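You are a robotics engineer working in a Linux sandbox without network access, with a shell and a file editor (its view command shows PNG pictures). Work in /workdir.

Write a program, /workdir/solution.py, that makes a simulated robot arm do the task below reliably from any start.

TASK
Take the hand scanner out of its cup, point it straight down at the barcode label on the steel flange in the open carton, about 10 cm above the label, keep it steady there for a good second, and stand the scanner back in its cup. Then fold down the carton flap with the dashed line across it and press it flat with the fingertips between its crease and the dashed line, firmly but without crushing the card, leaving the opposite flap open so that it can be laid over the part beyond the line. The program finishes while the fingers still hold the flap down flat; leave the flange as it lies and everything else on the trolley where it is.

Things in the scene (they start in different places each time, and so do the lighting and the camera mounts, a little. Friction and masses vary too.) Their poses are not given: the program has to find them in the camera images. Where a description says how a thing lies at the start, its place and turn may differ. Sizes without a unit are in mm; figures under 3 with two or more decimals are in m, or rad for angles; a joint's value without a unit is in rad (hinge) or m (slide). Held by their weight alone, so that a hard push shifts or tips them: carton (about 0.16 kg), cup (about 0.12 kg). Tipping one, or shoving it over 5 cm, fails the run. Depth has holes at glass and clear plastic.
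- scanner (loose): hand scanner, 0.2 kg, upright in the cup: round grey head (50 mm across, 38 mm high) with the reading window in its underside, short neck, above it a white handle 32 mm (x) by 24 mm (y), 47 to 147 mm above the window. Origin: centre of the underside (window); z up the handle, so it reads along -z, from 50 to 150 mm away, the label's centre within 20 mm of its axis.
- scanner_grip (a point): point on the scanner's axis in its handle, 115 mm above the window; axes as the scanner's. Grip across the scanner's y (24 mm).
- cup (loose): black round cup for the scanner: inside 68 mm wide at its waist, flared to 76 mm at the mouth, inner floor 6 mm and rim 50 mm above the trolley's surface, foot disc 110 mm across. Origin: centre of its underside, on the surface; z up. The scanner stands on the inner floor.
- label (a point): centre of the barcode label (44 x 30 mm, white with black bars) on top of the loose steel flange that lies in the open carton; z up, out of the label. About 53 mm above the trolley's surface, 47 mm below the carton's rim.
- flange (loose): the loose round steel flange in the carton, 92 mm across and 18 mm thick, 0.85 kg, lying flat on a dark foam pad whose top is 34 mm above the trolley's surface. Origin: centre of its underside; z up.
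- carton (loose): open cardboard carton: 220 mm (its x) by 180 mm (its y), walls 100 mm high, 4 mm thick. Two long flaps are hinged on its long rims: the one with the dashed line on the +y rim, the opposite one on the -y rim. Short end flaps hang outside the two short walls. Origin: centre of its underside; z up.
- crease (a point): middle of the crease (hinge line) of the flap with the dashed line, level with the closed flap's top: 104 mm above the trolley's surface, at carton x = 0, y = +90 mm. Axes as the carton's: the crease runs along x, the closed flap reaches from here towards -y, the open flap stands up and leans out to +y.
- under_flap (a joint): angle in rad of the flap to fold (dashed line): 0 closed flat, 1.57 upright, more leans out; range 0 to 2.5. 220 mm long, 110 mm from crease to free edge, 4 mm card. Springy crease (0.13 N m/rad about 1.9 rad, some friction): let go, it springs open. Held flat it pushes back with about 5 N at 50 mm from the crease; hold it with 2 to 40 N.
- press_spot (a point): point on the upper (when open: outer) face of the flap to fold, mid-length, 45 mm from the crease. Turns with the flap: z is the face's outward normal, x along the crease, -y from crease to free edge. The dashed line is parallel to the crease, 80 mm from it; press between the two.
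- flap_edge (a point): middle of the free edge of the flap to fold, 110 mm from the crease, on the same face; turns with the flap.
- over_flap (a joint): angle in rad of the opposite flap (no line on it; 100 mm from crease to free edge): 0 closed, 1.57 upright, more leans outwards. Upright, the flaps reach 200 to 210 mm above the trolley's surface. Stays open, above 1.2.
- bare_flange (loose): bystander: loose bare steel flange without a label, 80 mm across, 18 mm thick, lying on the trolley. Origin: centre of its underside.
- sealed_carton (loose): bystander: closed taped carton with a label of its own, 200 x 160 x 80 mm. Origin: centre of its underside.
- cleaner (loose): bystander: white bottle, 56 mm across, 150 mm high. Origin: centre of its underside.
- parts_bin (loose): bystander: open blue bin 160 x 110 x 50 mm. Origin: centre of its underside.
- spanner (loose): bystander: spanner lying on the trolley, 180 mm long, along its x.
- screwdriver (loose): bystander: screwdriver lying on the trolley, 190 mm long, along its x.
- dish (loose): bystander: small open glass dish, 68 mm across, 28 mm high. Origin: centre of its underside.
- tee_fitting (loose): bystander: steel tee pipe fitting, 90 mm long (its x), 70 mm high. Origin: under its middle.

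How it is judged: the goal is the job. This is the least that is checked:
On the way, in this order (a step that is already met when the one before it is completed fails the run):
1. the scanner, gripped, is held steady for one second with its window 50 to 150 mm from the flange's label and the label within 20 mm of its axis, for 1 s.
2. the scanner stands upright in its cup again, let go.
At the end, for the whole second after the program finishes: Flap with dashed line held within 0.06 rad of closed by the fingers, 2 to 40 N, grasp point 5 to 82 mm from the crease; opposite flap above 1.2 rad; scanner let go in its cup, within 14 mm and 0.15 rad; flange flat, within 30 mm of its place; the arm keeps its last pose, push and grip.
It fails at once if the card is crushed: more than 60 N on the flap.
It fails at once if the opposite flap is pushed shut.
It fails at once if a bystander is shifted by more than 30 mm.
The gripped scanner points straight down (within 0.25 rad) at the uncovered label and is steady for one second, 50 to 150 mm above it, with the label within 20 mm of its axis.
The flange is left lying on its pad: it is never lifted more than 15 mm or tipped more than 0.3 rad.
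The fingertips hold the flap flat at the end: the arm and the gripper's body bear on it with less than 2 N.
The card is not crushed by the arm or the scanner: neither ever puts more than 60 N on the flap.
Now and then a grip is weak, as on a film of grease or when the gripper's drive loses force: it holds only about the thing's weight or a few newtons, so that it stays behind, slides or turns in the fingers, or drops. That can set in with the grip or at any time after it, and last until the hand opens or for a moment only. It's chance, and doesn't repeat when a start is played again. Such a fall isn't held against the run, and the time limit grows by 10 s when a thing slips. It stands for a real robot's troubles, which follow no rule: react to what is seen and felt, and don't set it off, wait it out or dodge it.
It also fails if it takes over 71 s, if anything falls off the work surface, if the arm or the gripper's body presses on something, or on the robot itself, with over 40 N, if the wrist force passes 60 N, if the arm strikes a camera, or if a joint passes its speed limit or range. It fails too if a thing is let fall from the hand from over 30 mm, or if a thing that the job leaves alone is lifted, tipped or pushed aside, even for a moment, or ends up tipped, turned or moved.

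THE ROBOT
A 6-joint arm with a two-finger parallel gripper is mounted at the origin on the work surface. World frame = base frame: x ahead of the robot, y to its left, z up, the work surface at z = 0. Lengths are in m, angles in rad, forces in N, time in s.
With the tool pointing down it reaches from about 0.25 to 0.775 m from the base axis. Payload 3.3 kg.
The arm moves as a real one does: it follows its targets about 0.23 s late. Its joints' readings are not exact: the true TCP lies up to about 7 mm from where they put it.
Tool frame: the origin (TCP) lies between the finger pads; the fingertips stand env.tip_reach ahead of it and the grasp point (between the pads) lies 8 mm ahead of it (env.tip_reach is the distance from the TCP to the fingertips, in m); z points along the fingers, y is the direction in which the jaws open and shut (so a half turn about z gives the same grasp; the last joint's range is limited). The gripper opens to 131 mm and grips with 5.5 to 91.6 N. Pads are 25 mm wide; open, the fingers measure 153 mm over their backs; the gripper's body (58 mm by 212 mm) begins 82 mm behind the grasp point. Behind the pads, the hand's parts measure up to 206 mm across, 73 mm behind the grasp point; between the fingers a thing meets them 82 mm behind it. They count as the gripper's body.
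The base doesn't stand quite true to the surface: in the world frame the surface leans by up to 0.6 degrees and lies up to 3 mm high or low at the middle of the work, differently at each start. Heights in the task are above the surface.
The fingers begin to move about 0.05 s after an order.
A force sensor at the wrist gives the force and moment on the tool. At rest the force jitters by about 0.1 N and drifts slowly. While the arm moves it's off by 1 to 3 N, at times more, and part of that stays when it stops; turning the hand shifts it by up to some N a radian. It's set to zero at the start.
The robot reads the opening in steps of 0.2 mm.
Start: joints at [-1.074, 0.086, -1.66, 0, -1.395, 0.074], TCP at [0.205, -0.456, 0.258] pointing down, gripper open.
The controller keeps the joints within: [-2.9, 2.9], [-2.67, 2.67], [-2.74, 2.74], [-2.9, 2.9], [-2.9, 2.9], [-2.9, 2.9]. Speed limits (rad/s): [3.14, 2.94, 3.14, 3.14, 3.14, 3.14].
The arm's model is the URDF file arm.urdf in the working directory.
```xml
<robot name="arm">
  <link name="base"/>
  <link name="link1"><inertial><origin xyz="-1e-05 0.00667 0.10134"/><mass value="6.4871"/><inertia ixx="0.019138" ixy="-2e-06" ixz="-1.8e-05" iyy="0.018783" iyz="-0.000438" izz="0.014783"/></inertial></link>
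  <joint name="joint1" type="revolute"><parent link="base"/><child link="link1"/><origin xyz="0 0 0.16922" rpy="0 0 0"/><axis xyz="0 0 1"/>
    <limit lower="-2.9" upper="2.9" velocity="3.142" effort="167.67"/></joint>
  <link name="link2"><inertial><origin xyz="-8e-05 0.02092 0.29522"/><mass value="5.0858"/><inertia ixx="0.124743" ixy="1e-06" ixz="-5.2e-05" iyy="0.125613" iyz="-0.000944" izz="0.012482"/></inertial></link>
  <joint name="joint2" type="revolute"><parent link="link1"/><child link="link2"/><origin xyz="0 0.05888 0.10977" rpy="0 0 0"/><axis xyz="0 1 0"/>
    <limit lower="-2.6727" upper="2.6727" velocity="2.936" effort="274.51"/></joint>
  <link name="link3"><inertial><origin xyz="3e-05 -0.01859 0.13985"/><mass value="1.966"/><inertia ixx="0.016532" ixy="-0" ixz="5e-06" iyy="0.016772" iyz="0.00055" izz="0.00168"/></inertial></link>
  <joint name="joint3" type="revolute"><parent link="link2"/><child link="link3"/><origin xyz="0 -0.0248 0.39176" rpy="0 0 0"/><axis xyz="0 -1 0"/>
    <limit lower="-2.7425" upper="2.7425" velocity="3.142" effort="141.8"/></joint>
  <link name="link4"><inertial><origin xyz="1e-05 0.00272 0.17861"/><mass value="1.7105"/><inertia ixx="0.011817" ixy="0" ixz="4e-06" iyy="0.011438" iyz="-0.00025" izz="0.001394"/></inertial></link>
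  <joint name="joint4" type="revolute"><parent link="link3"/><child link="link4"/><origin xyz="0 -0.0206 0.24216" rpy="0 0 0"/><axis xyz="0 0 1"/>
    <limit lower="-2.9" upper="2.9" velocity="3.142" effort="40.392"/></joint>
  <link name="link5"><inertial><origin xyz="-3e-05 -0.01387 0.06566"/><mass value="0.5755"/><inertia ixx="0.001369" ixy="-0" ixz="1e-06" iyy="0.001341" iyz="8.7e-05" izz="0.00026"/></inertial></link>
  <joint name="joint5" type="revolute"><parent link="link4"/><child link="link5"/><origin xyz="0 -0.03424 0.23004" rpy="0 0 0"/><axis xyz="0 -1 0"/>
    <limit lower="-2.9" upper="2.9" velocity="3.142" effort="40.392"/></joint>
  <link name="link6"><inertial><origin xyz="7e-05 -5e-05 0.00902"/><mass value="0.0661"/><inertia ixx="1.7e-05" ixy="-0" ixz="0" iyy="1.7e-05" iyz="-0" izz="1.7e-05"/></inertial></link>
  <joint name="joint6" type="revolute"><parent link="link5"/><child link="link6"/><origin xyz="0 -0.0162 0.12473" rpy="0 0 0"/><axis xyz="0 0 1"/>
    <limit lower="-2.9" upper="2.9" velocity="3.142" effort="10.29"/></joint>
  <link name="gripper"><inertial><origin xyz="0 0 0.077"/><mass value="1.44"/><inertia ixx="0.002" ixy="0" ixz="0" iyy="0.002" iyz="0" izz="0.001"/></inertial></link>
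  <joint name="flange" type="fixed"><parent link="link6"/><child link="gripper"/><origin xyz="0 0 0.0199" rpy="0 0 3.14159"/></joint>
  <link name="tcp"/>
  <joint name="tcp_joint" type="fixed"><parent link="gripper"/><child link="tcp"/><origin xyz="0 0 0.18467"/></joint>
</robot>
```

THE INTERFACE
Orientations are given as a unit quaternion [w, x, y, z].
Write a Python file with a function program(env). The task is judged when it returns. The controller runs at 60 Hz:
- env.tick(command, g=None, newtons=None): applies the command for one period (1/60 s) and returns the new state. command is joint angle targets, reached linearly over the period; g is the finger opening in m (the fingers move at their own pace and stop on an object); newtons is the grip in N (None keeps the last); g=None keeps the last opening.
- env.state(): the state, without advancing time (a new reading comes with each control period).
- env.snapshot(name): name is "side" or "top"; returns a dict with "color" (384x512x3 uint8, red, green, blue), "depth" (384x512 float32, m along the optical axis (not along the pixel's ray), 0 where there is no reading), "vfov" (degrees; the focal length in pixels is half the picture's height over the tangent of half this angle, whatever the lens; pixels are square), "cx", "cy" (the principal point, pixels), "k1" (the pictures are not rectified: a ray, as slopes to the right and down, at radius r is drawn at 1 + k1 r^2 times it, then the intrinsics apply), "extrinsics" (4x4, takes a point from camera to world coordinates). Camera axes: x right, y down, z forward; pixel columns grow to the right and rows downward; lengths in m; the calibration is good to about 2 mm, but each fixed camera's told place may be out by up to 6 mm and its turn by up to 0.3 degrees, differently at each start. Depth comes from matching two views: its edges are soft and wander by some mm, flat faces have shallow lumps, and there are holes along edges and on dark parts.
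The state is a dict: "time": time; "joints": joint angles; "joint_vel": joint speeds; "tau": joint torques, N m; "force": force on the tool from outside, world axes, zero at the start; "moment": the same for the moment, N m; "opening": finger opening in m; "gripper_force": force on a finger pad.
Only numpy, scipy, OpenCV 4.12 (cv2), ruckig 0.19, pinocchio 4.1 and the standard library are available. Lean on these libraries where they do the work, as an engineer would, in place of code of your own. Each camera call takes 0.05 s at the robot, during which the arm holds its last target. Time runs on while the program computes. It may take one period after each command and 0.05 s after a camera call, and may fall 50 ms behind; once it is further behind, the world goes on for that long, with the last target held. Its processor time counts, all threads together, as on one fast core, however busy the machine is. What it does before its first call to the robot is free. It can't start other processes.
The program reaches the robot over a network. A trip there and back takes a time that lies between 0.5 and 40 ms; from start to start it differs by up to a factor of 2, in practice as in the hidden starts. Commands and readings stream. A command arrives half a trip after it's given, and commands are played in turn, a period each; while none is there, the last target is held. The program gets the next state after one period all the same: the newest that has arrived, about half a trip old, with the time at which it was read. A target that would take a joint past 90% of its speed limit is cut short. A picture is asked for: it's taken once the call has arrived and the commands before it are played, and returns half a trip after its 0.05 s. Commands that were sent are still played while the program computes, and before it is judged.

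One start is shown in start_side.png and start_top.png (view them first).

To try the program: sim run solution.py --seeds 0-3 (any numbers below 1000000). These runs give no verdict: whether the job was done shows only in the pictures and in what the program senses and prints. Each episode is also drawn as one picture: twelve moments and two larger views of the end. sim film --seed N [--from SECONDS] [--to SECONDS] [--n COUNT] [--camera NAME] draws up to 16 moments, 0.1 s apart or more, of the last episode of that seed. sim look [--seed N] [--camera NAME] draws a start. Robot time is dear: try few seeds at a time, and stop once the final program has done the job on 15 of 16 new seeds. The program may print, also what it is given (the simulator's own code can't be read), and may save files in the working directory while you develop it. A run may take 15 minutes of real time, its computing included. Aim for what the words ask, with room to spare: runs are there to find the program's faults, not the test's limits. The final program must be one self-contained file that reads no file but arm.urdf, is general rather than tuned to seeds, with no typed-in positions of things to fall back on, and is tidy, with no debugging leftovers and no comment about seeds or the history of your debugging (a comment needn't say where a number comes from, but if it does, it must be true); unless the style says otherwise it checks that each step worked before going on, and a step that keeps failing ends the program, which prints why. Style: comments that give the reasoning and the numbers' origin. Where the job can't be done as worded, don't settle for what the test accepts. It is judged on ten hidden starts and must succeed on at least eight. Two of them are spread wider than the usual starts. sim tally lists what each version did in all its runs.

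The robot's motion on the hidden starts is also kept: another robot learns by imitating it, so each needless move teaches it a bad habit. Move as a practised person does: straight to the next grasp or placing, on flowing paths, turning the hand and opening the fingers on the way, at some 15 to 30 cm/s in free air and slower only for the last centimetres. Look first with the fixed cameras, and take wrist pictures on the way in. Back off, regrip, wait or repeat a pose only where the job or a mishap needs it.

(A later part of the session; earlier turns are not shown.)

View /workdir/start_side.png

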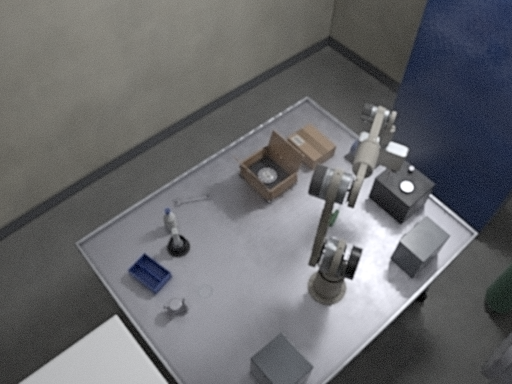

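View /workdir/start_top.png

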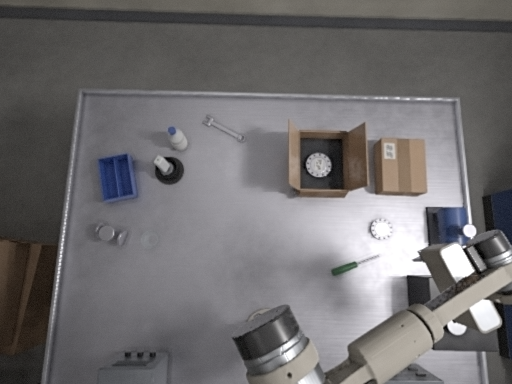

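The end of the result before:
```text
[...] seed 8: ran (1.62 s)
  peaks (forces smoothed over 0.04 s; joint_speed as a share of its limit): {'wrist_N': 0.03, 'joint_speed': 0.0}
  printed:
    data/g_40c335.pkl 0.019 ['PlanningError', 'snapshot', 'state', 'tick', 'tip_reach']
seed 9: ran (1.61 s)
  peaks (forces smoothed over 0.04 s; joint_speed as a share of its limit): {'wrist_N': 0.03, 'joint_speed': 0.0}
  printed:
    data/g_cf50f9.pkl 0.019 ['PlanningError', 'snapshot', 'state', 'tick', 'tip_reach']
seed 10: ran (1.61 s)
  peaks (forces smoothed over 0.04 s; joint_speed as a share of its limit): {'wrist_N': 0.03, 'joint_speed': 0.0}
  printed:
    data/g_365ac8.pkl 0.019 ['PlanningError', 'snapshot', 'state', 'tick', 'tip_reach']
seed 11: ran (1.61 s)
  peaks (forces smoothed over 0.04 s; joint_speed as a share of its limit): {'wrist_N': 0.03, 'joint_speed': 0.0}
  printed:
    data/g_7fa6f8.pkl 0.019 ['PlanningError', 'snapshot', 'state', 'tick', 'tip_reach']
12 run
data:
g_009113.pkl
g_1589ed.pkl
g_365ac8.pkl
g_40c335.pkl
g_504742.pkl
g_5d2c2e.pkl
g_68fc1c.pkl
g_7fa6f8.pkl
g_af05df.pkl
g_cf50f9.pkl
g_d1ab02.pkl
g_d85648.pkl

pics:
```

```bash
cd /workdir/data; i=0; for h in 68fc1c 009113 1589ed 504742 d1ab02 af05df 5d2c2e d85648 40c335 cf50f9 365ac8 7fa6f8; do mv g_$h.pkl s$i.pkl; i=$((i+1)); done; cd ..
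cat > v1.py <<'E'
import pickle,numpy as np,cv2
for cam in('top','side'):
    ims=[]
    for i in range(12):
        d=pickle.load(open(f'data/s{i}.pkl','rb'))
        c=np.mean([s['color'] for s in d[cam]],0).astype(np.uint8)[...,::-1]
        c=c[60:330,40:500].copy()
        cv2.putText(c,str(i),(5,20),0,.7,(0,255,255),2)
        ims.append(c)
    cv2.imwrite(f'pics/all_{cam}.png',np.vstack([np.hstack(ims[i:i+3]) for i in range(0,12,3)]))
E
python3 v1.py; python3 -c "import matplotlib; print(1)"
```

View /workdir/pics/all_top.png

View /workdir/pics/all_side.png

```text
Traceback (most recent call last):
  File "<string>", line 1, in <module>
    import matplotlib; print(1)
    ^^^^^^^^^^^^^^^^^
ModuleNotFoundError: No module named 'matplotlib'
```

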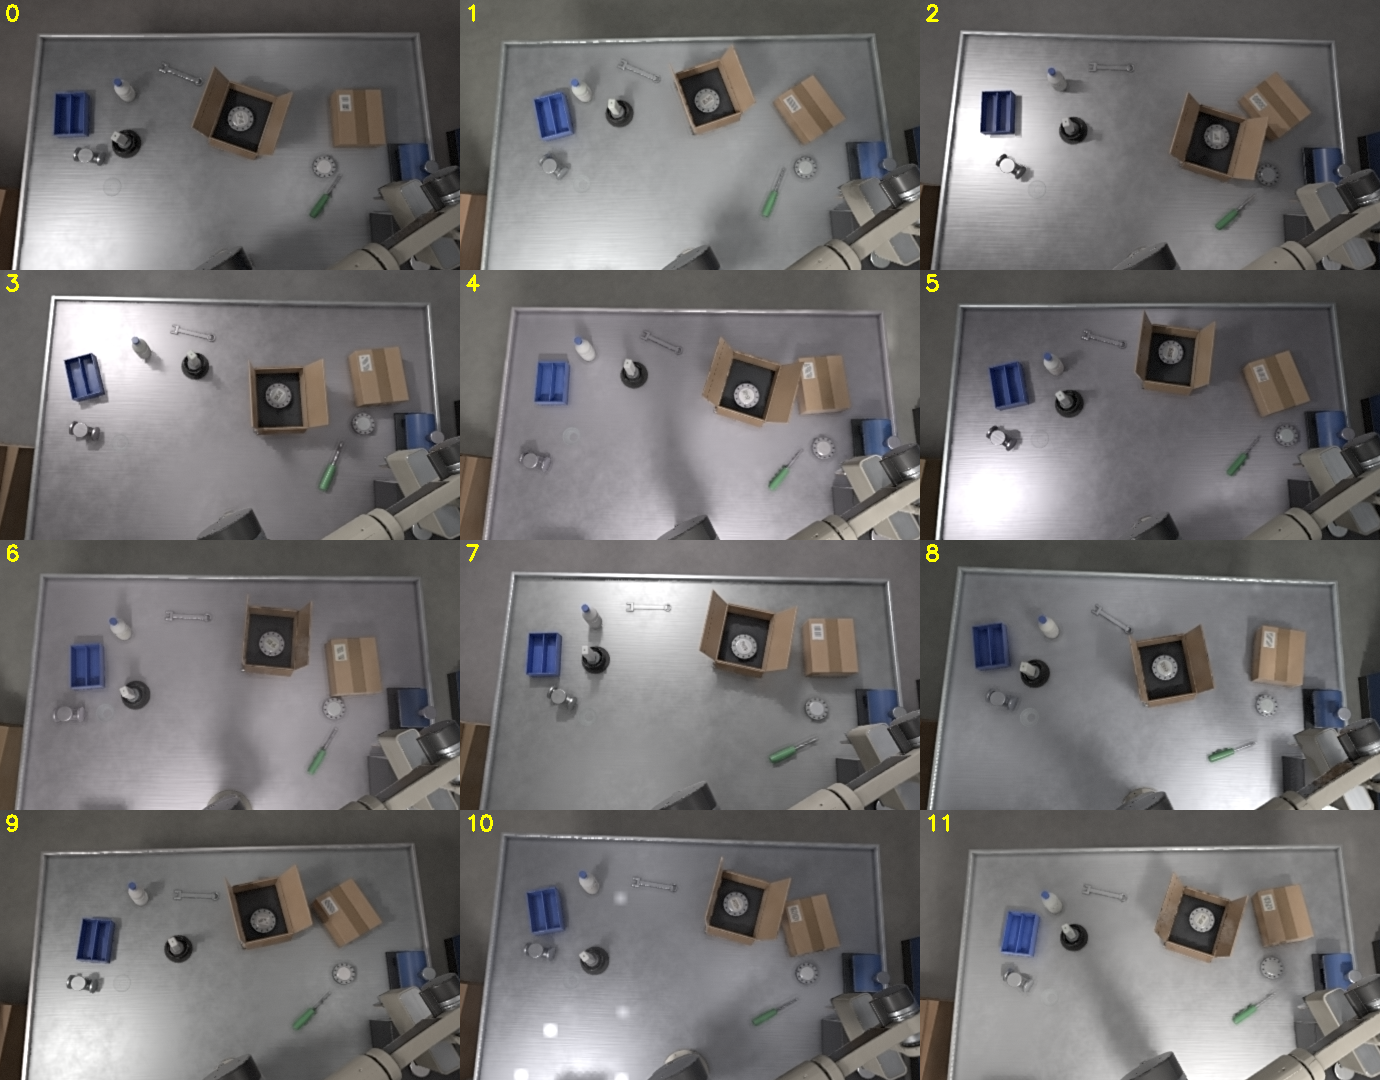

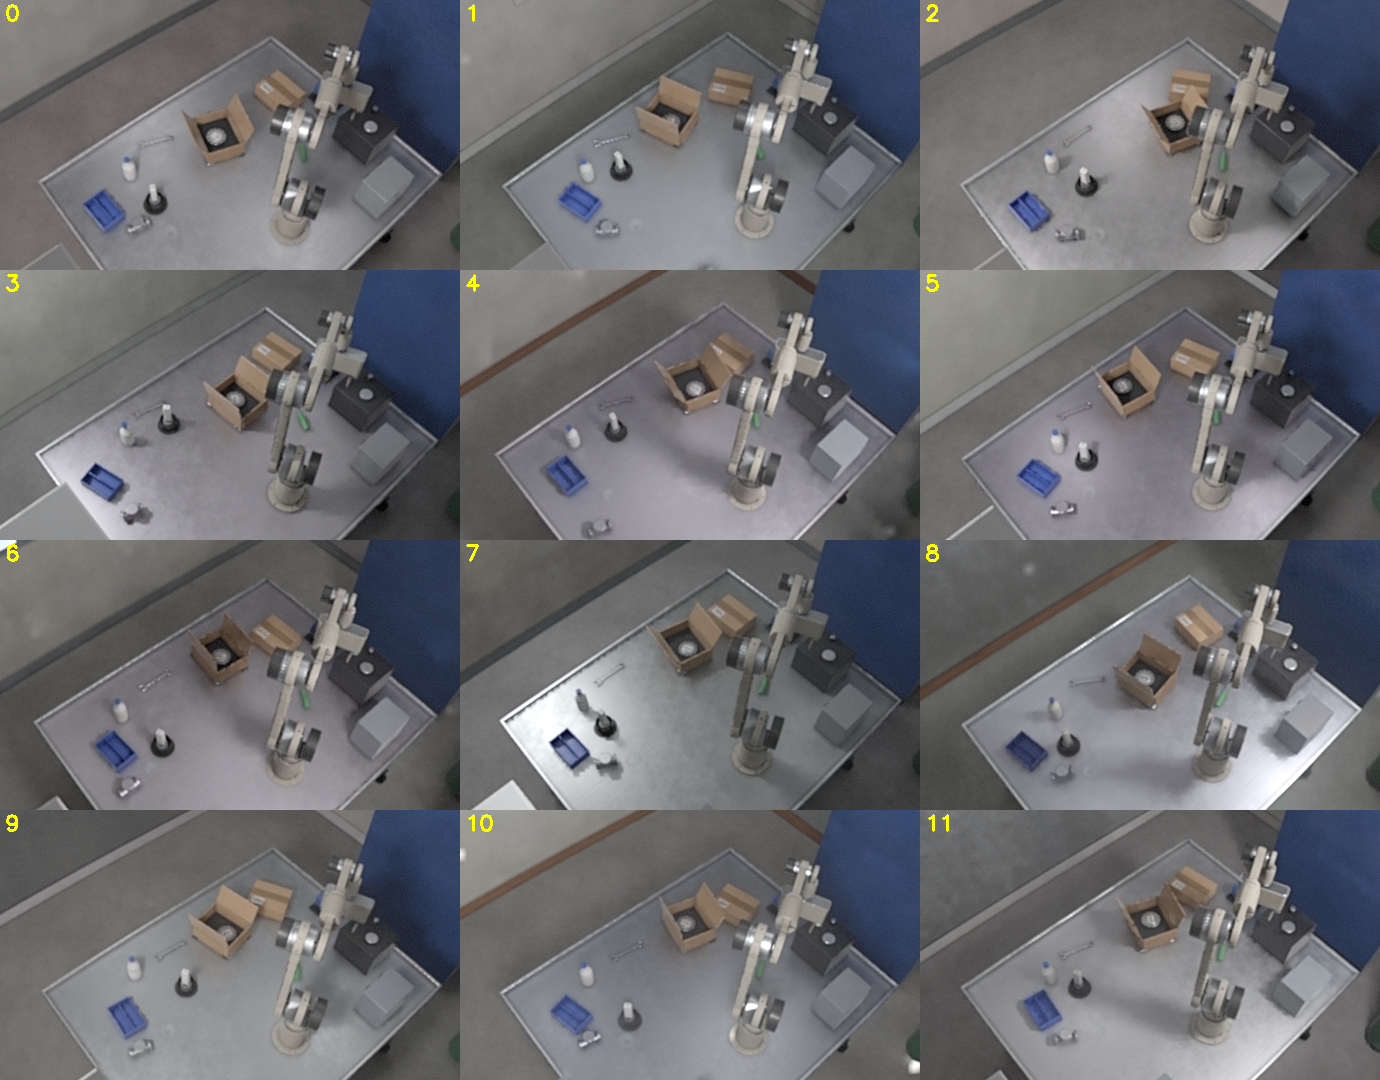

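```bash
cd /workdir; cat > lib0.py <<'E'
import pickle,numpy as np,cv2
def load(i): return pickle.load(open(f'data/s{i}.pkl','rb'))
def rays(s):
    f=192/np.tan(np.radians(s['vfov'])/2)
    u,v=np.meshgrid(np.arange(512),np.arange(384))
    xd=(u-s['cx'])/f; yd=(v-s['cy'])/f
    x,y=xd.copy(),yd.copy()
    for _ in range(10):
        k=1+s['k1']*(x*x+y*y); x,y=xd/k,yd/k
    return np.dstack([x,y,np.ones_like(x)])
def cloud(s,D=None):
    D=s['depth'] if D is None else D
    E=s['extrinsics']; P=(rays(s)*D[...,None])@E[:3,:3].T+E[:3,3]
    P[D==0]=np.nan
    return P
def proj(s,p):
    f=192/np.tan(np.radians(s['vfov'])/2)
    E=s['extrinsics']; c=(np.asarray(p)-E[:3,3])@E[:3,:3]
    x=c[...,:2]/c[...,2:]; x=x*(1+s['k1']*(x**2).sum(-1,keepdims=True))
    return x*f+[s['cx'],s['cy']]
E
cat > v2.py <<'E'
from lib0 import *
cart={0:(243,115),1:(252,95),2:(300,135),3:(285,128),4:(290,115),5:(255,85),6:(275,100),7:(287,100)}
rows=[]
for i in range(8):
    d=load(i); u,v=cart[i]; u+=40; v+=60
    s=d['top'][0]; P=cloud(s)
    c=np.mean([s['color'] for s in d['top']],0).astype(np.uint8)[...,::-1]
    z=cv2.applyColorMap(np.clip(np.nan_to_num(P[...,2])/0.22*255,0,255).astype(np.uint8),cv2.COLORMAP_TURBO); z[s['depth']==0]=0
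    p=np.nanmedian(P[v-5:v+5,u-5:u+5],(0,1))
    a=[c[v-55:v+55,u-60:u+60],z[v-55:v+55,u-60:u+60]]
    s=d['side'][0]; P=cloud(s); u,v=proj(s,p+[0,0,.05]).astype(int)
    c=np.mean([s['color'] for s in d['side']],0).astype(np.uint8)[...,::-1]
    z=cv2.applyColorMap(np.clip(np.nan_to_num(P[...,2])/0.22*255,0,255).astype(np.uint8),cv2.COLORMAP_TURBO); z[s['depth']==0]=0
    a+=[c[v-55:v+55,u-50:u+50],z[v-55:v+55,u-50:u+50]]
    rows.append(cv2.resize(np.hstack(a),None,fx=3.5,fy=3.5,interpolation=cv2.INTER_CUBIC))
cv2.imwrite('pics/c1.png',np.vstack(rows[:4]));cv2.imwrite('pics/c2.png',np.vstack(rows[4:]))
cup={0:(125,142),1:(159,112),2:(152,130),3:(194,95),4:(173,104),5:(148,133),6:(135,154),7:(135,120)}
rows=[]
for i in range(8):
    d=load(i); u,v=cup[i]; u+=40; v+=60
    s=d['top'][0]; P=cloud(s)
    c=np.mean([s['color'] for s in d['top']],0).astype(np.uint8)[...,::-1]
    z=cv2.applyColorMap(np.clip(np.nan_to_num(P[...,2])/0.17*255,0,255).astype(np.uint8),cv2.COLORMAP_TURBO); z[s['depth']==0]=0
    p=np.nanmedian(P[v-8:v+8,u-8:u+8],(0,1))
    a=[c[v-25:v+20,u-25:u+20],z[v-25:v+20,u-25:u+20]]
    s=d['side'][0]; P=cloud(s); u,v=proj(s,p).astype(int)
    c=np.mean([s['color'] for s in d['side']],0).astype(np.uint8)[...,::-1]
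    z=cv2.applyColorMap(np.clip(np.nan_to_num(P[...,2])/0.17*255,0,255).astype(np.uint8),cv2.COLORMAP_TURBO); z[s['depth']==0]=0
    a+=[c[v-25:v+20,u-22:u+23],z[v-25:v+20,u-22:u+23]]
    rows.append(cv2.resize(np.hstack(a),None,fx=5,fy=5,interpolation=cv2.INTER_CUBIC))
cv2.imwrite('pics/c3.png',np.hstack([np.vstack(rows[:4]),np.vstack(rows[4:])]))
E
python3 v2.py
```

View /workdir/pics/c1.png

View /workdir/pics/c2.png

View /workdir/pics/c3.png

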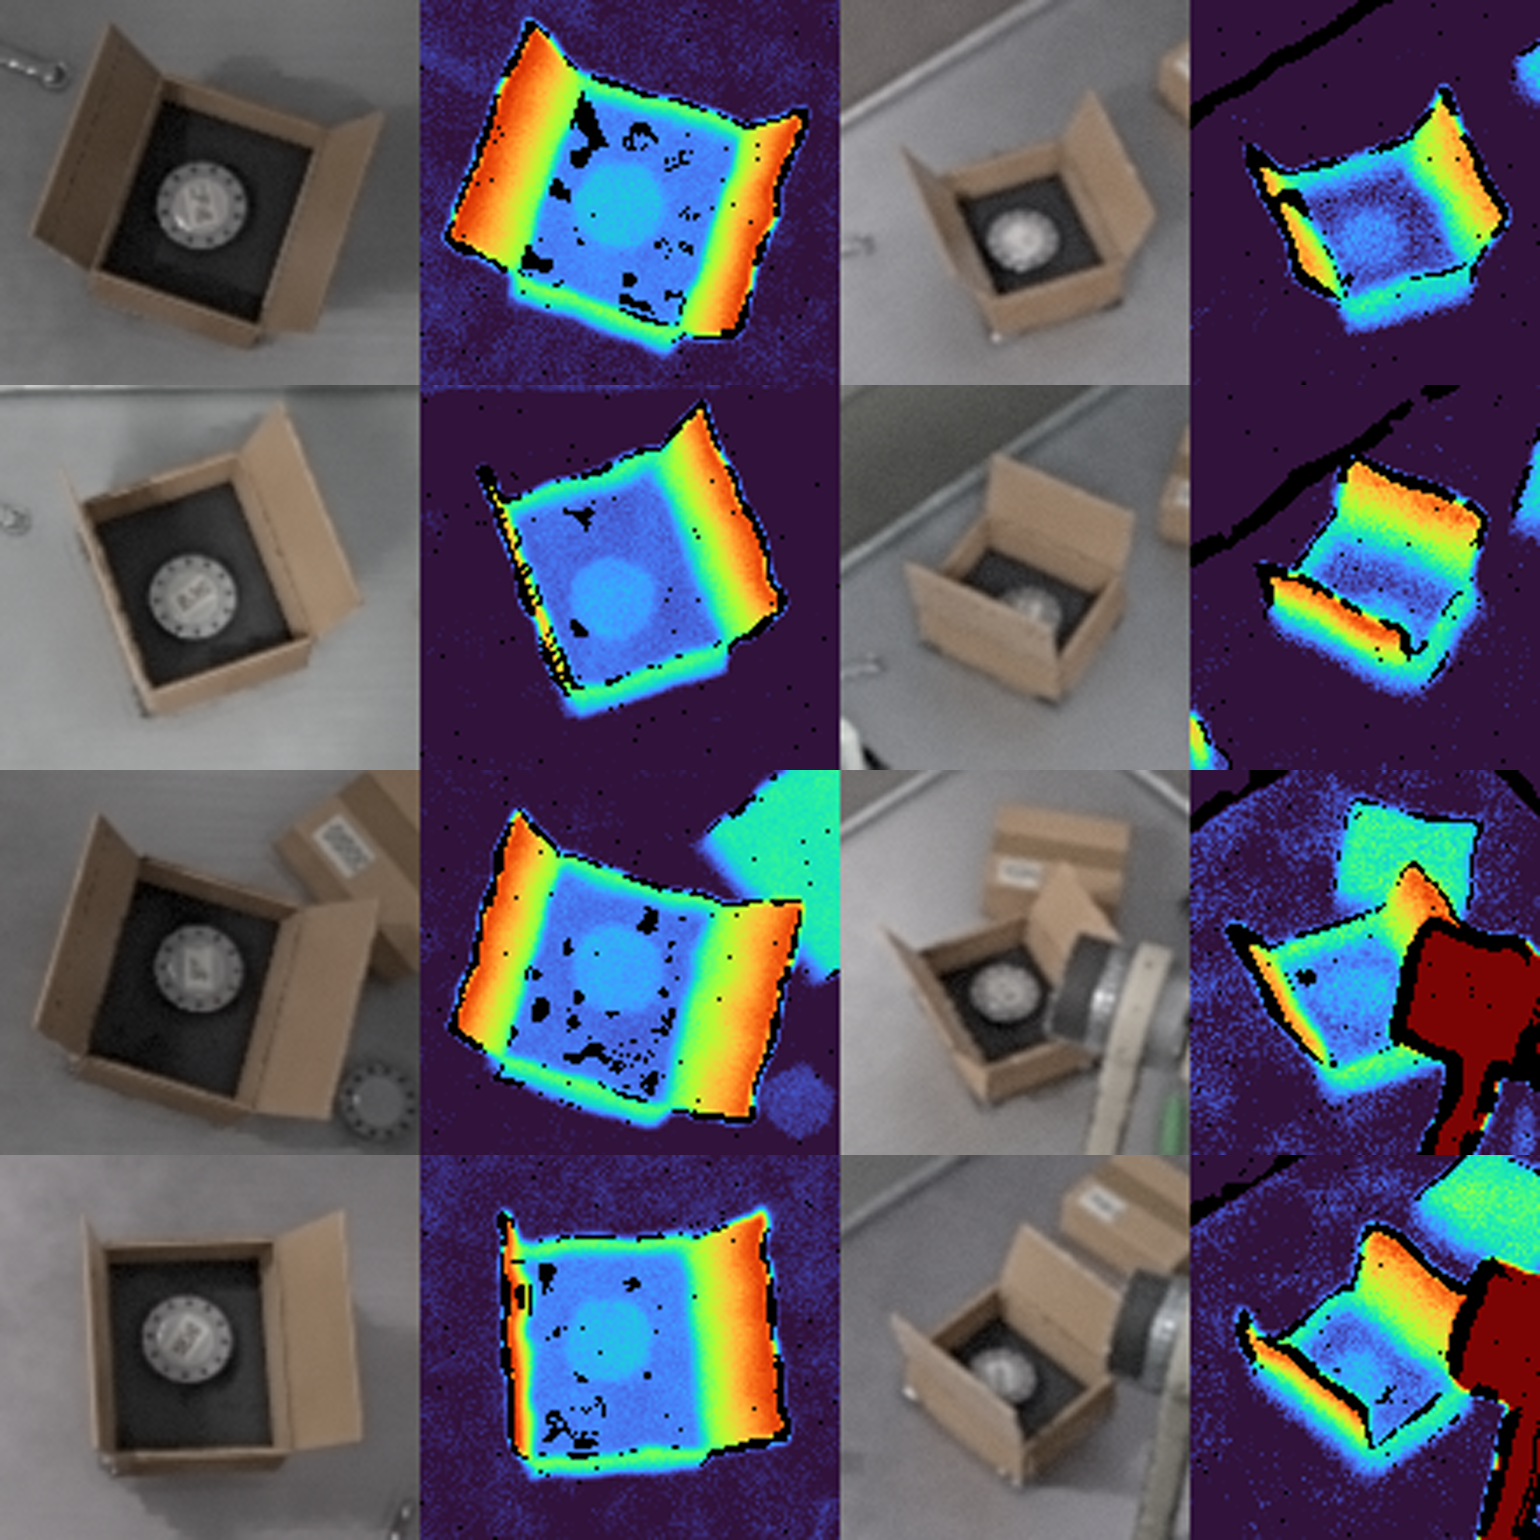

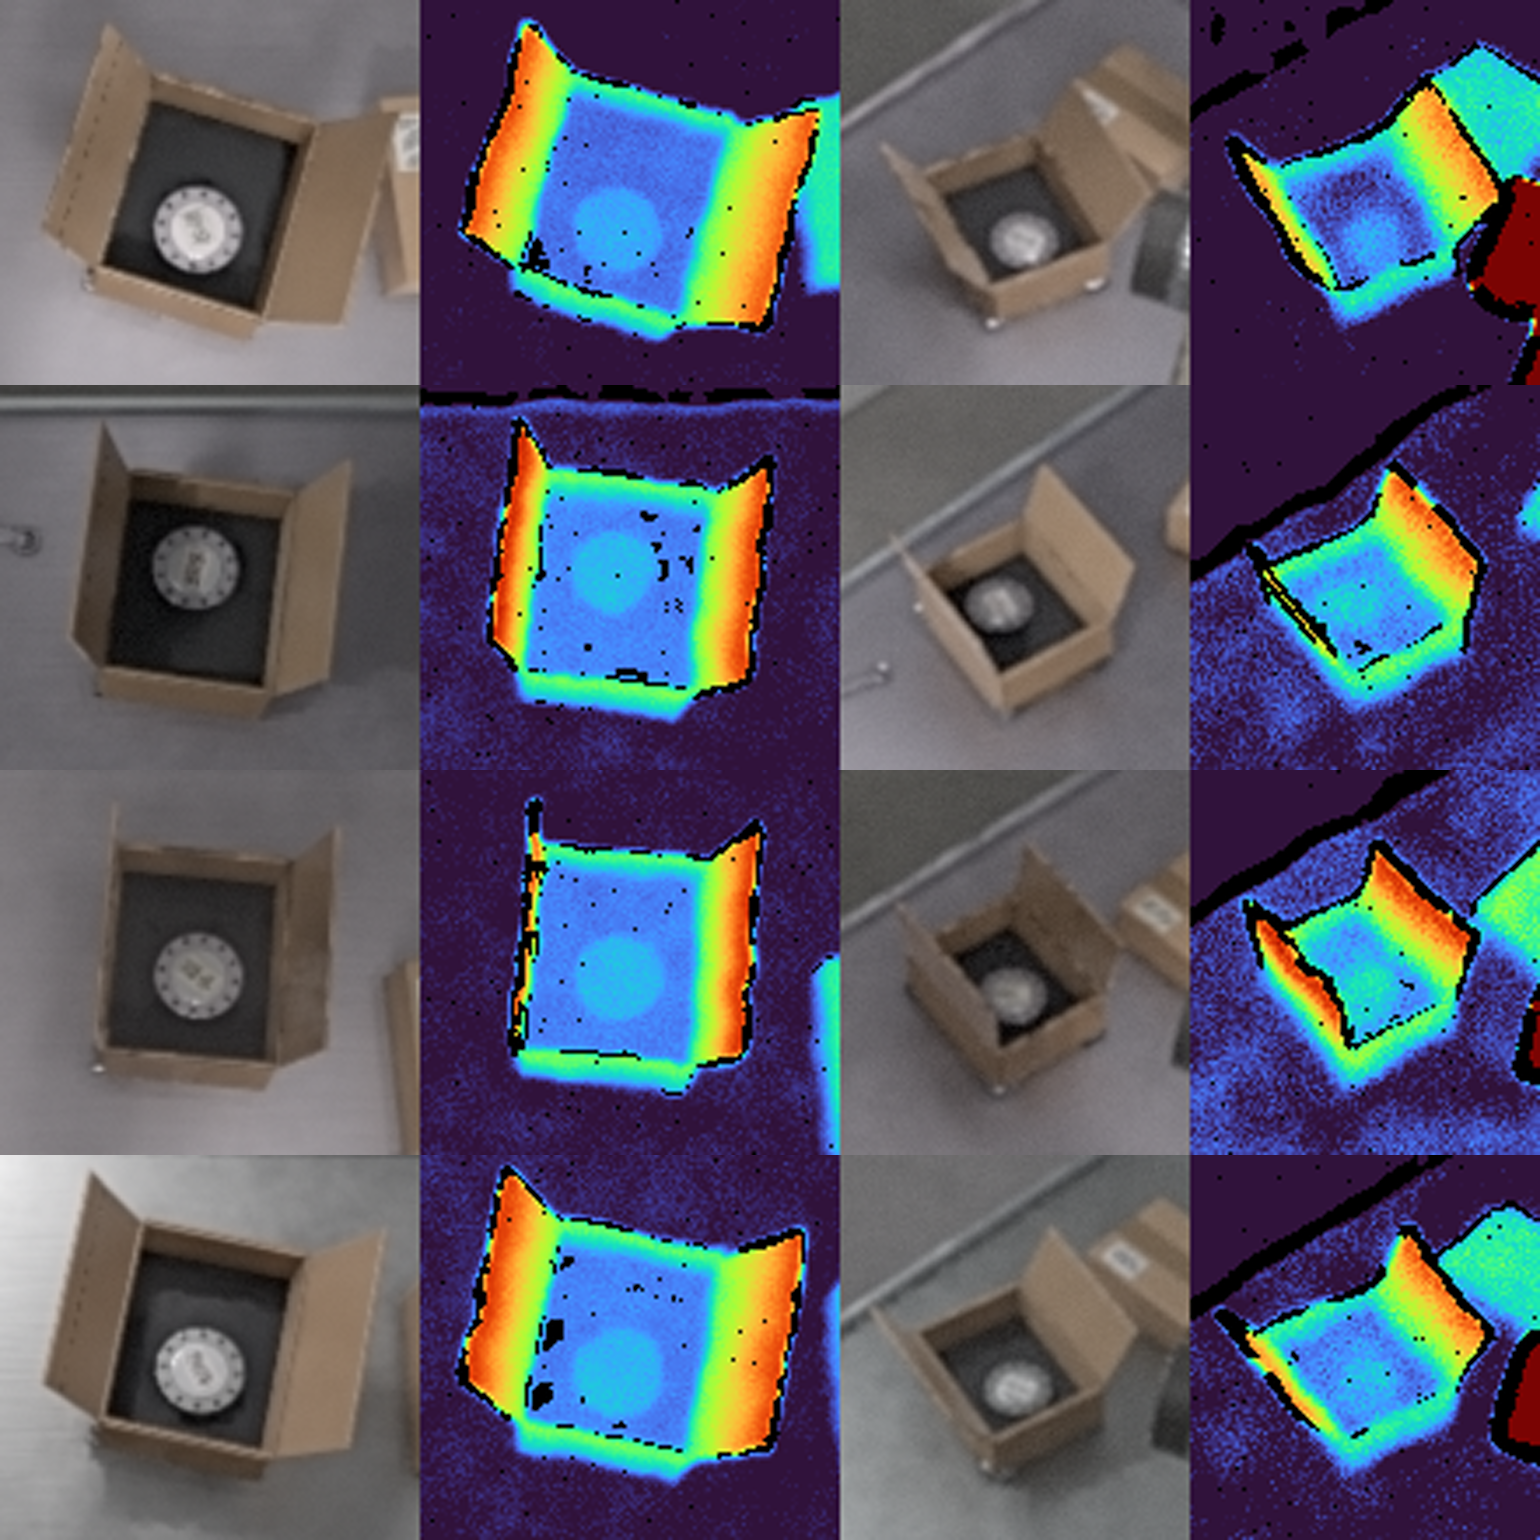

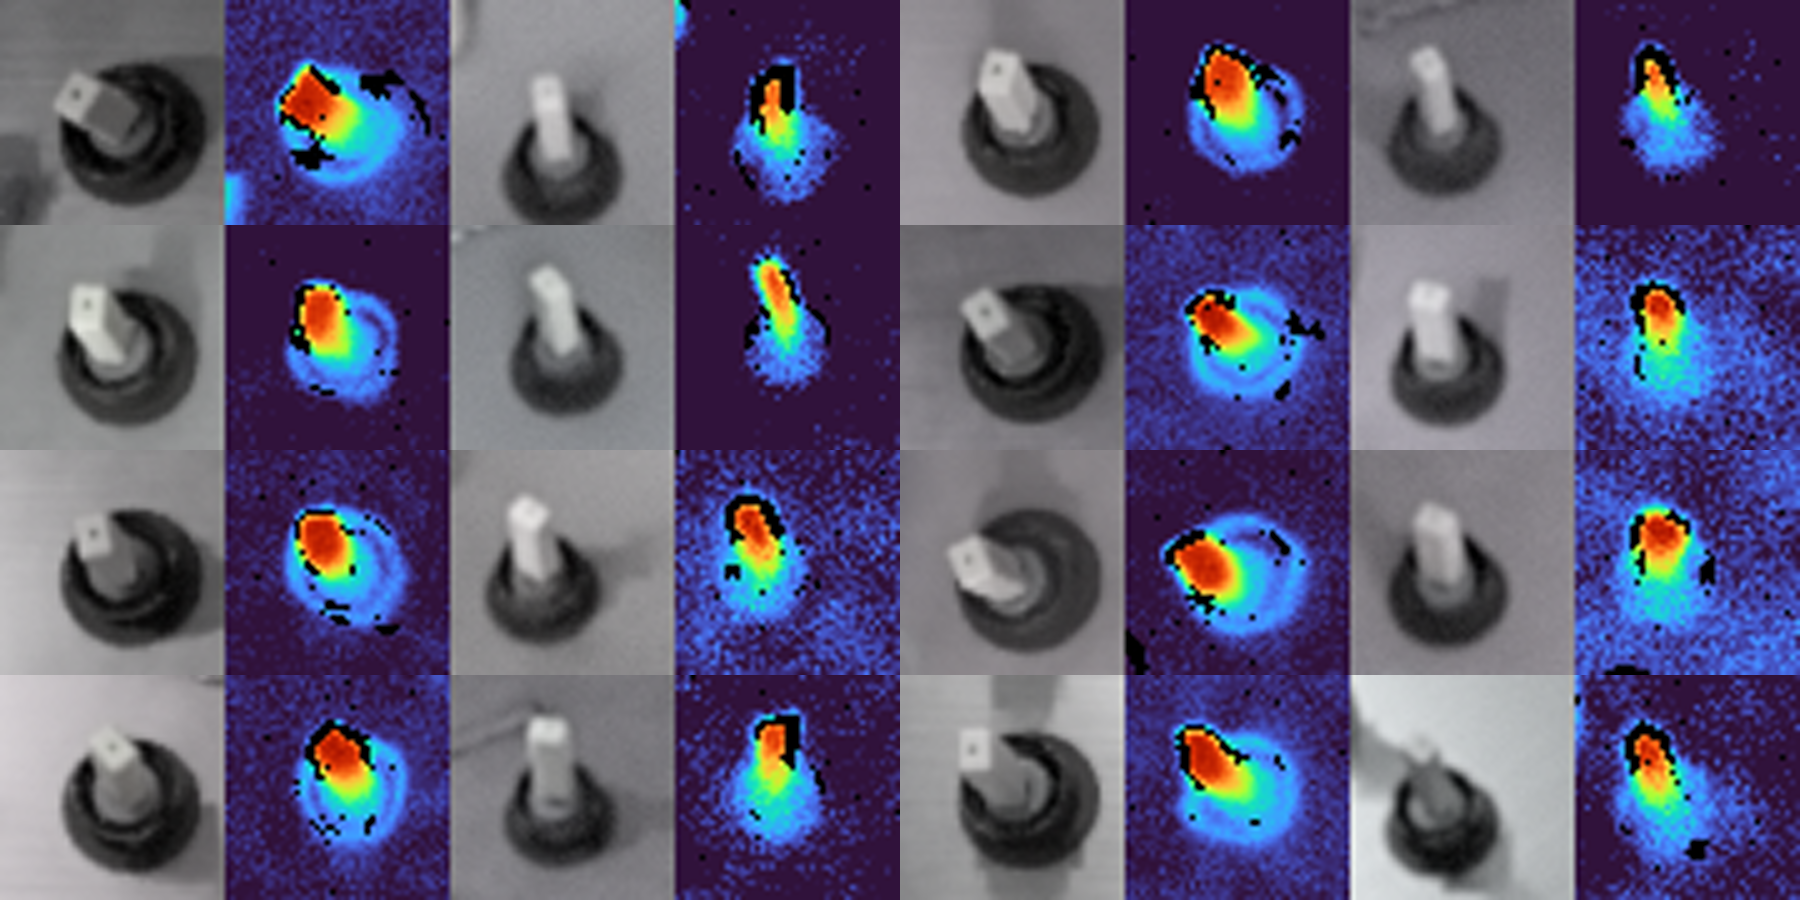

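```bash
cd /workdir; cat > v3.py <<'E'
from lib0 import *
ims=[]
for i in range(12):
    d=load(i); row=[]
    for cam in('top','side'):
        s=d[cam][0]; D=np.array([x['depth'] for x in d[cam]]); ok=(D>0).all(0)
        P=cloud(s,D.mean(0)*ok)
        m=(P[...,0]>.1)&(P[...,0]<.78)&(abs(P[...,1]-.1)<.55)&(abs(P[...,2])<.04)
        Q=P[m]; w=np.ones(len(Q),bool); A=np.c_[Q[:,0]-.5,Q[:,1]-.1,np.ones(len(Q))]
        for _ in range(5):
            c=np.linalg.lstsq(A[w],Q[w,2],rcond=None)[0]; r=Q[:,2]-A@c; sd=1.48*np.median(abs(r)); w=abs(r)<2.5*sd
        print(i,cam,'tilt deg',np.degrees(c[:2]).round(2),'z mm',round(c[2]*1e3,1),'sd',round(sd*1e3,1),'temporal',round(np.std((D[0]-D[1])[m])*707,1),'colour',np.std(d[cam][0]['color'][m]*1.-d[cam][1]['color'][m]).round(1),end=' | ')
        h=P[...,2]-(P[...,0]-.5)*c[0]-(P[...,1]-.1)*c[1]-c[2]
        row.append(cv2.applyColorMap(np.clip(np.nan_to_num(h)/0.03*255+128,0,255).astype(np.uint8),cv2.COLORMAP_TURBO))
    print()
    if i<3: ims.append(np.hstack(row))
cv2.imwrite('pics/h.png',np.vstack(ims))
E
python3 v3.py
```

View /workdir/pics/h.png

```text
0 top tilt deg [-0.02  0.39] z mm 3.5 sd 2.2 temporal 2.9 colour 2.3 | 0 side tilt deg [-0.22  0.62] z mm -13.6 sd 6.6 temporal 7.5 colour 3.8 | 
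1 top tilt deg [-0.52  0.27] z mm -4.0 sd 2.4 temporal 3.0 colour 1.8 | 1 side tilt deg [-0.58 -0.03] z mm -10.6 sd 6.1 temporal 7.6 colour 3.7 | 
2 top tilt deg [0.26 0.42] z mm -0.8 sd 2.4 temporal 2.9 colour 2.2 | 2 side tilt deg [0.43 0.47] z mm 4.8 sd 5.6 temporal 7.6 colour 3.6 | 
3 top tilt deg [ 0.51 -0.03] z mm 2.4 sd 2.3 temporal 2.9 colour 1.9 | 3 side tilt deg [ 0.64 -0.1 ] z mm -4.2 sd 5.7 temporal 7.5 colour 3.8 | 
4 top tilt deg [-0.43 -0.12] z mm -4.0 sd 2.4 temporal 3.0 colour 1.9 | 4 side tilt deg [-0.4   0.19] z mm -12.5 sd 6.1 temporal 7.7 colour 3.9 | 
5 top tilt deg [-0.05  0.53] z mm 3.7 sd 2.3 temporal 2.8 colour 2.3 | 5 side tilt deg [0.22 0.69] z mm 6.9 sd 5.5 temporal 7.3 colour 3.9 | 
6 top tilt deg [-0.36 -0.16] z mm 1.0 sd 2.3 temporal 2.9 colour 2.0 | 6 side tilt deg [-0.24  0.14] z mm 11.7 sd 5.8 temporal 7.5 colour 4.0 | 
7 top tilt deg [0.43 0.43] z mm 2.8 sd 2.3 temporal 2.9 colour 2.0 | 7 side tilt deg [0.36 0.62] z mm -0.4 sd 5.7 temporal 7.6 colour 3.6 | 
8 top tilt deg [-0.18 -0.04] z mm 2.8 sd 2.3 temporal 2.9 colour 2.1 | 8 side tilt deg [-0.2  -0.05] z mm 5.2 sd 5.9 temporal 7.6 colour 3.7 | 
9 top tilt deg [-0.36 -0.22] z mm -0.7 sd 2.4 temporal 3.0 colour 2.1 | 9 side tilt deg [-0.63  0.06] z mm -10.1 sd 6.0 temporal 7.4 colour 3.5 | 
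10 top tilt deg [-0.45  0.43] z mm 8.3 sd 2.3 temporal 2.9 colour 2.0 | 10 side tilt deg [-0.23  0.39] z mm -5.6 sd 6.3 temporal 7.5 colour 3.9 | 
11 top tilt deg [ 0.03 -0.25] z mm -0.8 sd 2.5 temporal 3.0 colour 1.8 | 11 side tilt deg [ 0.17 -0.03] z mm 0.4 sd 5.9 temporal 7.6 colour 3.6 |
```

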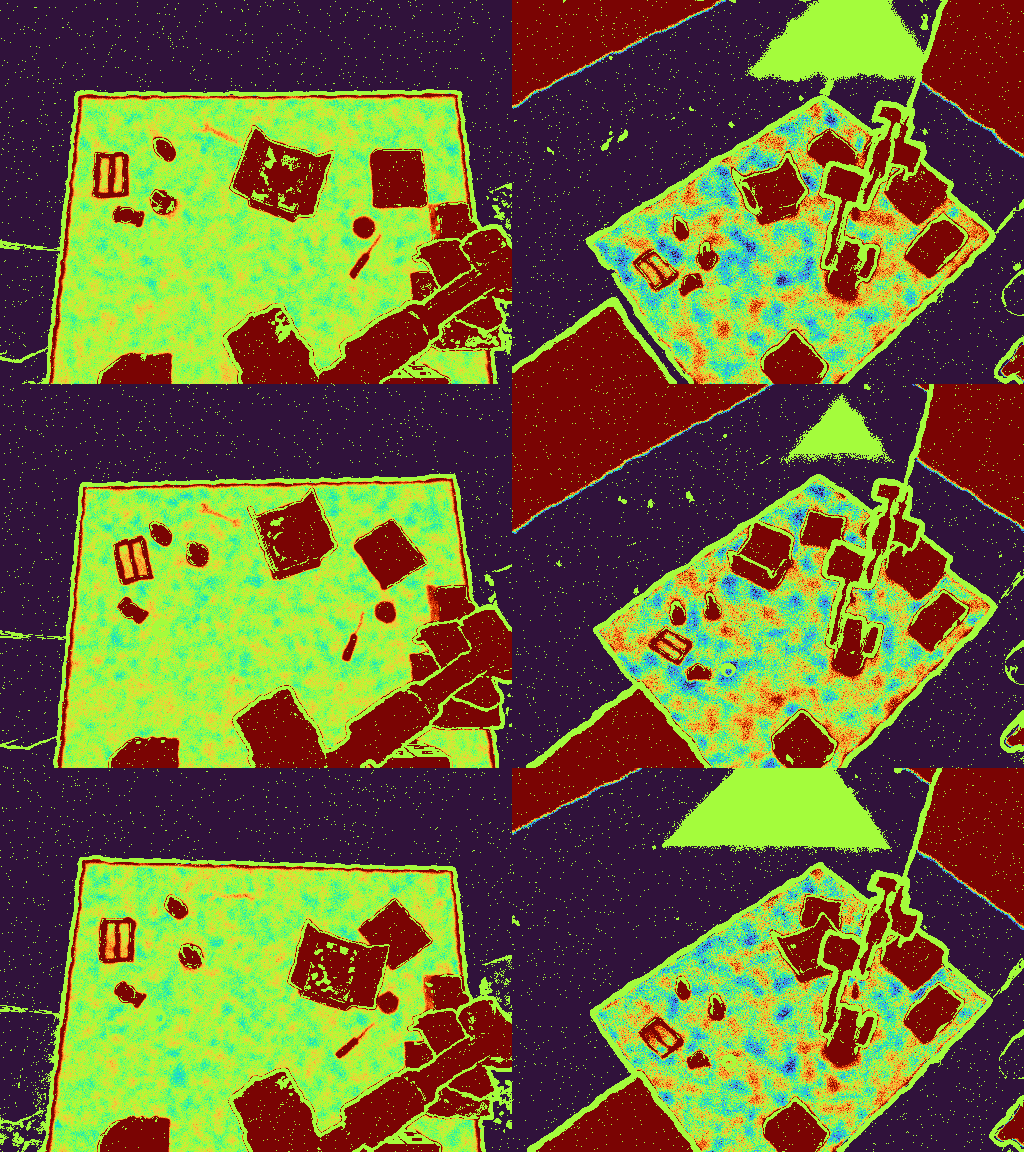

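```bash
cd /workdir; cat > per.py <<'E'
import numpy as np, cv2
from scipy.optimize import least_squares, minimize
from scipy.spatial.transform import Rotation
UP=np.array([0,0,1.])
def rot_z(a):
    c,s=np.cos(a),np.sin(a); return np.array([[c,-s,0],[s,c,0],[0,0,1.]])

class Camera:
    def __init__(self, env, name, frames):
        self.env,self.name=env,name
        shots=[env.snapshot(name) for _ in range(frames)]
        s=shots[0]
        self.f=s['depth'].shape[0]/2/np.tan(np.radians(s['vfov'])/2)
        self.c=np.array([s['cx'],s['cy']]); self.k1=s['k1']
        self.R,self.eye=s['extrinsics'][:3,:3],s['extrinsics'][:3,3].copy()
        v,u=np.indices(s['depth'].shape)
        self.rays=self.ray(np.dstack([u,v]).astype(np.float32)).astype(np.float32)
        self.plane=np.zeros(3); self.scale=1
        self.load(shots)
        p=self.xyz[::3,::3].reshape(-1,3); r=np.hypot(p[:,0],p[:,1])
        p=p[(p[:,0]>.1)&(r>.25)&(r<.8)&(abs(p[:,2])<.04)]
        A=np.c_[p[:,:2],np.ones(len(p))]; keep=np.ones(len(p),bool)
        for _ in range(5):
            pl=np.linalg.lstsq(A[keep],p[keep,2],rcond=None)[0]
            e=abs(p[:,2]-A@pl); keep=e<3.5*np.median(e)
        self.plane=pl
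        self.load(shots)
    def load(self,shots):
        self.rgb=np.mean([s['color'] for s in shots],0,dtype=np.float32)
        d=np.array([s['depth'] for s in shots]); n=(d>0).sum(0)
        d=np.where(n>0,d.sum(0)/np.maximum(n,1),np.nan).astype(np.float32)
        self.xyz=self.rays*d[...,None]+self.eye.astype(np.float32)
        self.xyz[...,2]-=self.xyz[...,:2]@self.plane[:2]+self.plane[2]
        self.grey=self.rgb.mean(2)
    def ray(self,uv):
        d=(uv-self.c)/self.f; x=d
        for _ in range(4): x=d/(1+self.k1*(x*x).sum(-1,keepdims=True))
        return np.concatenate([x,np.ones_like(x[...,:1])],-1)@self.R.T
    def pixel(self,p):
        p=np.array(p,float); p[...,2]+=p[...,:2]@self.plane[:2]+self.plane[2]
        c=(p-self.eye)@self.R; x=c[...,:2]/c[...,2:]
        return x*(1+self.k1*(x*x).sum(-1,keepdims=True))*self.f+self.c
    def sample(self,img,p):
        uv=self.pixel(p).astype(np.float32)
        out=cv2.remap(img,uv.reshape(-1,uv.shape[-2],2),None,cv2.INTER_LINEAR,borderMode=cv2.BORDER_REPLICATE)
        return out.reshape(uv.shape[:-1]+img.shape[2:])
    def plan(self,img,centre,half,step,yaw=0):
        g=np.arange(-half,half+step/2,step); x,y=np.meshgrid(g,g,indexing='ij')
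        p=np.dstack([x,y,0*x])@rot_z(yaw).T+centre
        return self.sample(img,p),p
class FakeEnv:
    def __init__(s,d): s.d={k:list(d[k]) for k in('top','side')}
    def snapshot(s,n): s.d[n].append(s.d[n].pop(0)); return s.d[n][-1]
E
cat > v4.py <<'E'
from per import *; from lib0 import load
cup={0:(125,142),1:(159,112),2:(152,130),3:(194,95),4:(173,104),5:(148,133),6:(135,154),7:(135,120)}
cart={0:(243,115),1:(248,100),2:(297,135),3:(279,124),4:(286,125),5:(251,82),6:(271,104),7:(284,107)}
rows=[]
for i in range(8):
    e=FakeEnv(load(i)); t=Camera(e,'top',3); s=Camera(e,'side',3)
    u,v=cart[i]; p=np.nanmean(t.xyz[v+58:v+63,u+38:u+43],(0,1)); print(p)
    a=[t.plan(t.rgb,np.r_[p[:2],.052],.06,.0005)[0]]
    u,v=cup[i]; h=t.xyz[v+40:v+80,u+20:u+60].reshape(-1,3); p=np.nanmedian(h[h[:,2]>.14],0); print(p)
    a+=[t.plan(t.rgb,np.r_[p[:2],.153],.06,.0005)[0],s.plan(s.rgb,np.r_[p[:2],.153],.06,.0005)[0]]
    a=[(x-x.min())/np.ptp(x)*255 for x in a]
    rows.append(np.hstack(a)[...,::-1])
cv2.imwrite('pics/r.png',np.hstack([np.vstack(rows[:4]),np.vstack(rows[4:])]).astype(np.uint8))
E
python3 v4.py
```

View /workdir/pics/r.png

```text
[ 0.5633343  -0.04987646  0.05417733]
[0.46770185 0.37980792 0.14809236]
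[ 0.61994344 -0.05785659  0.05451749]
[0.5868618  0.2837239  0.14902967]
[ 0.49977267 -0.25273764  0.04992833]
[0.5146681  0.28988603 0.15035197]
[ 0.51274097 -0.1546695   0.05098895]
[0.62292707 0.16511527 0.14939944]
[ 0.5318756  -0.18990573  0.05321531]
[0.6179657  0.24180932 0.14993621]
[ 0.67890567 -0.08242739  0.05388158]
[0.4951657  0.3053038  0.14964041]
[ 0.61095315 -0.15413037  0.05458309]
[0.41852188 0.3495426  0.14911848]
[ 0.5974078  -0.17279139  0.05250273]
[0.54148066 0.38351408 0.14821443]
```

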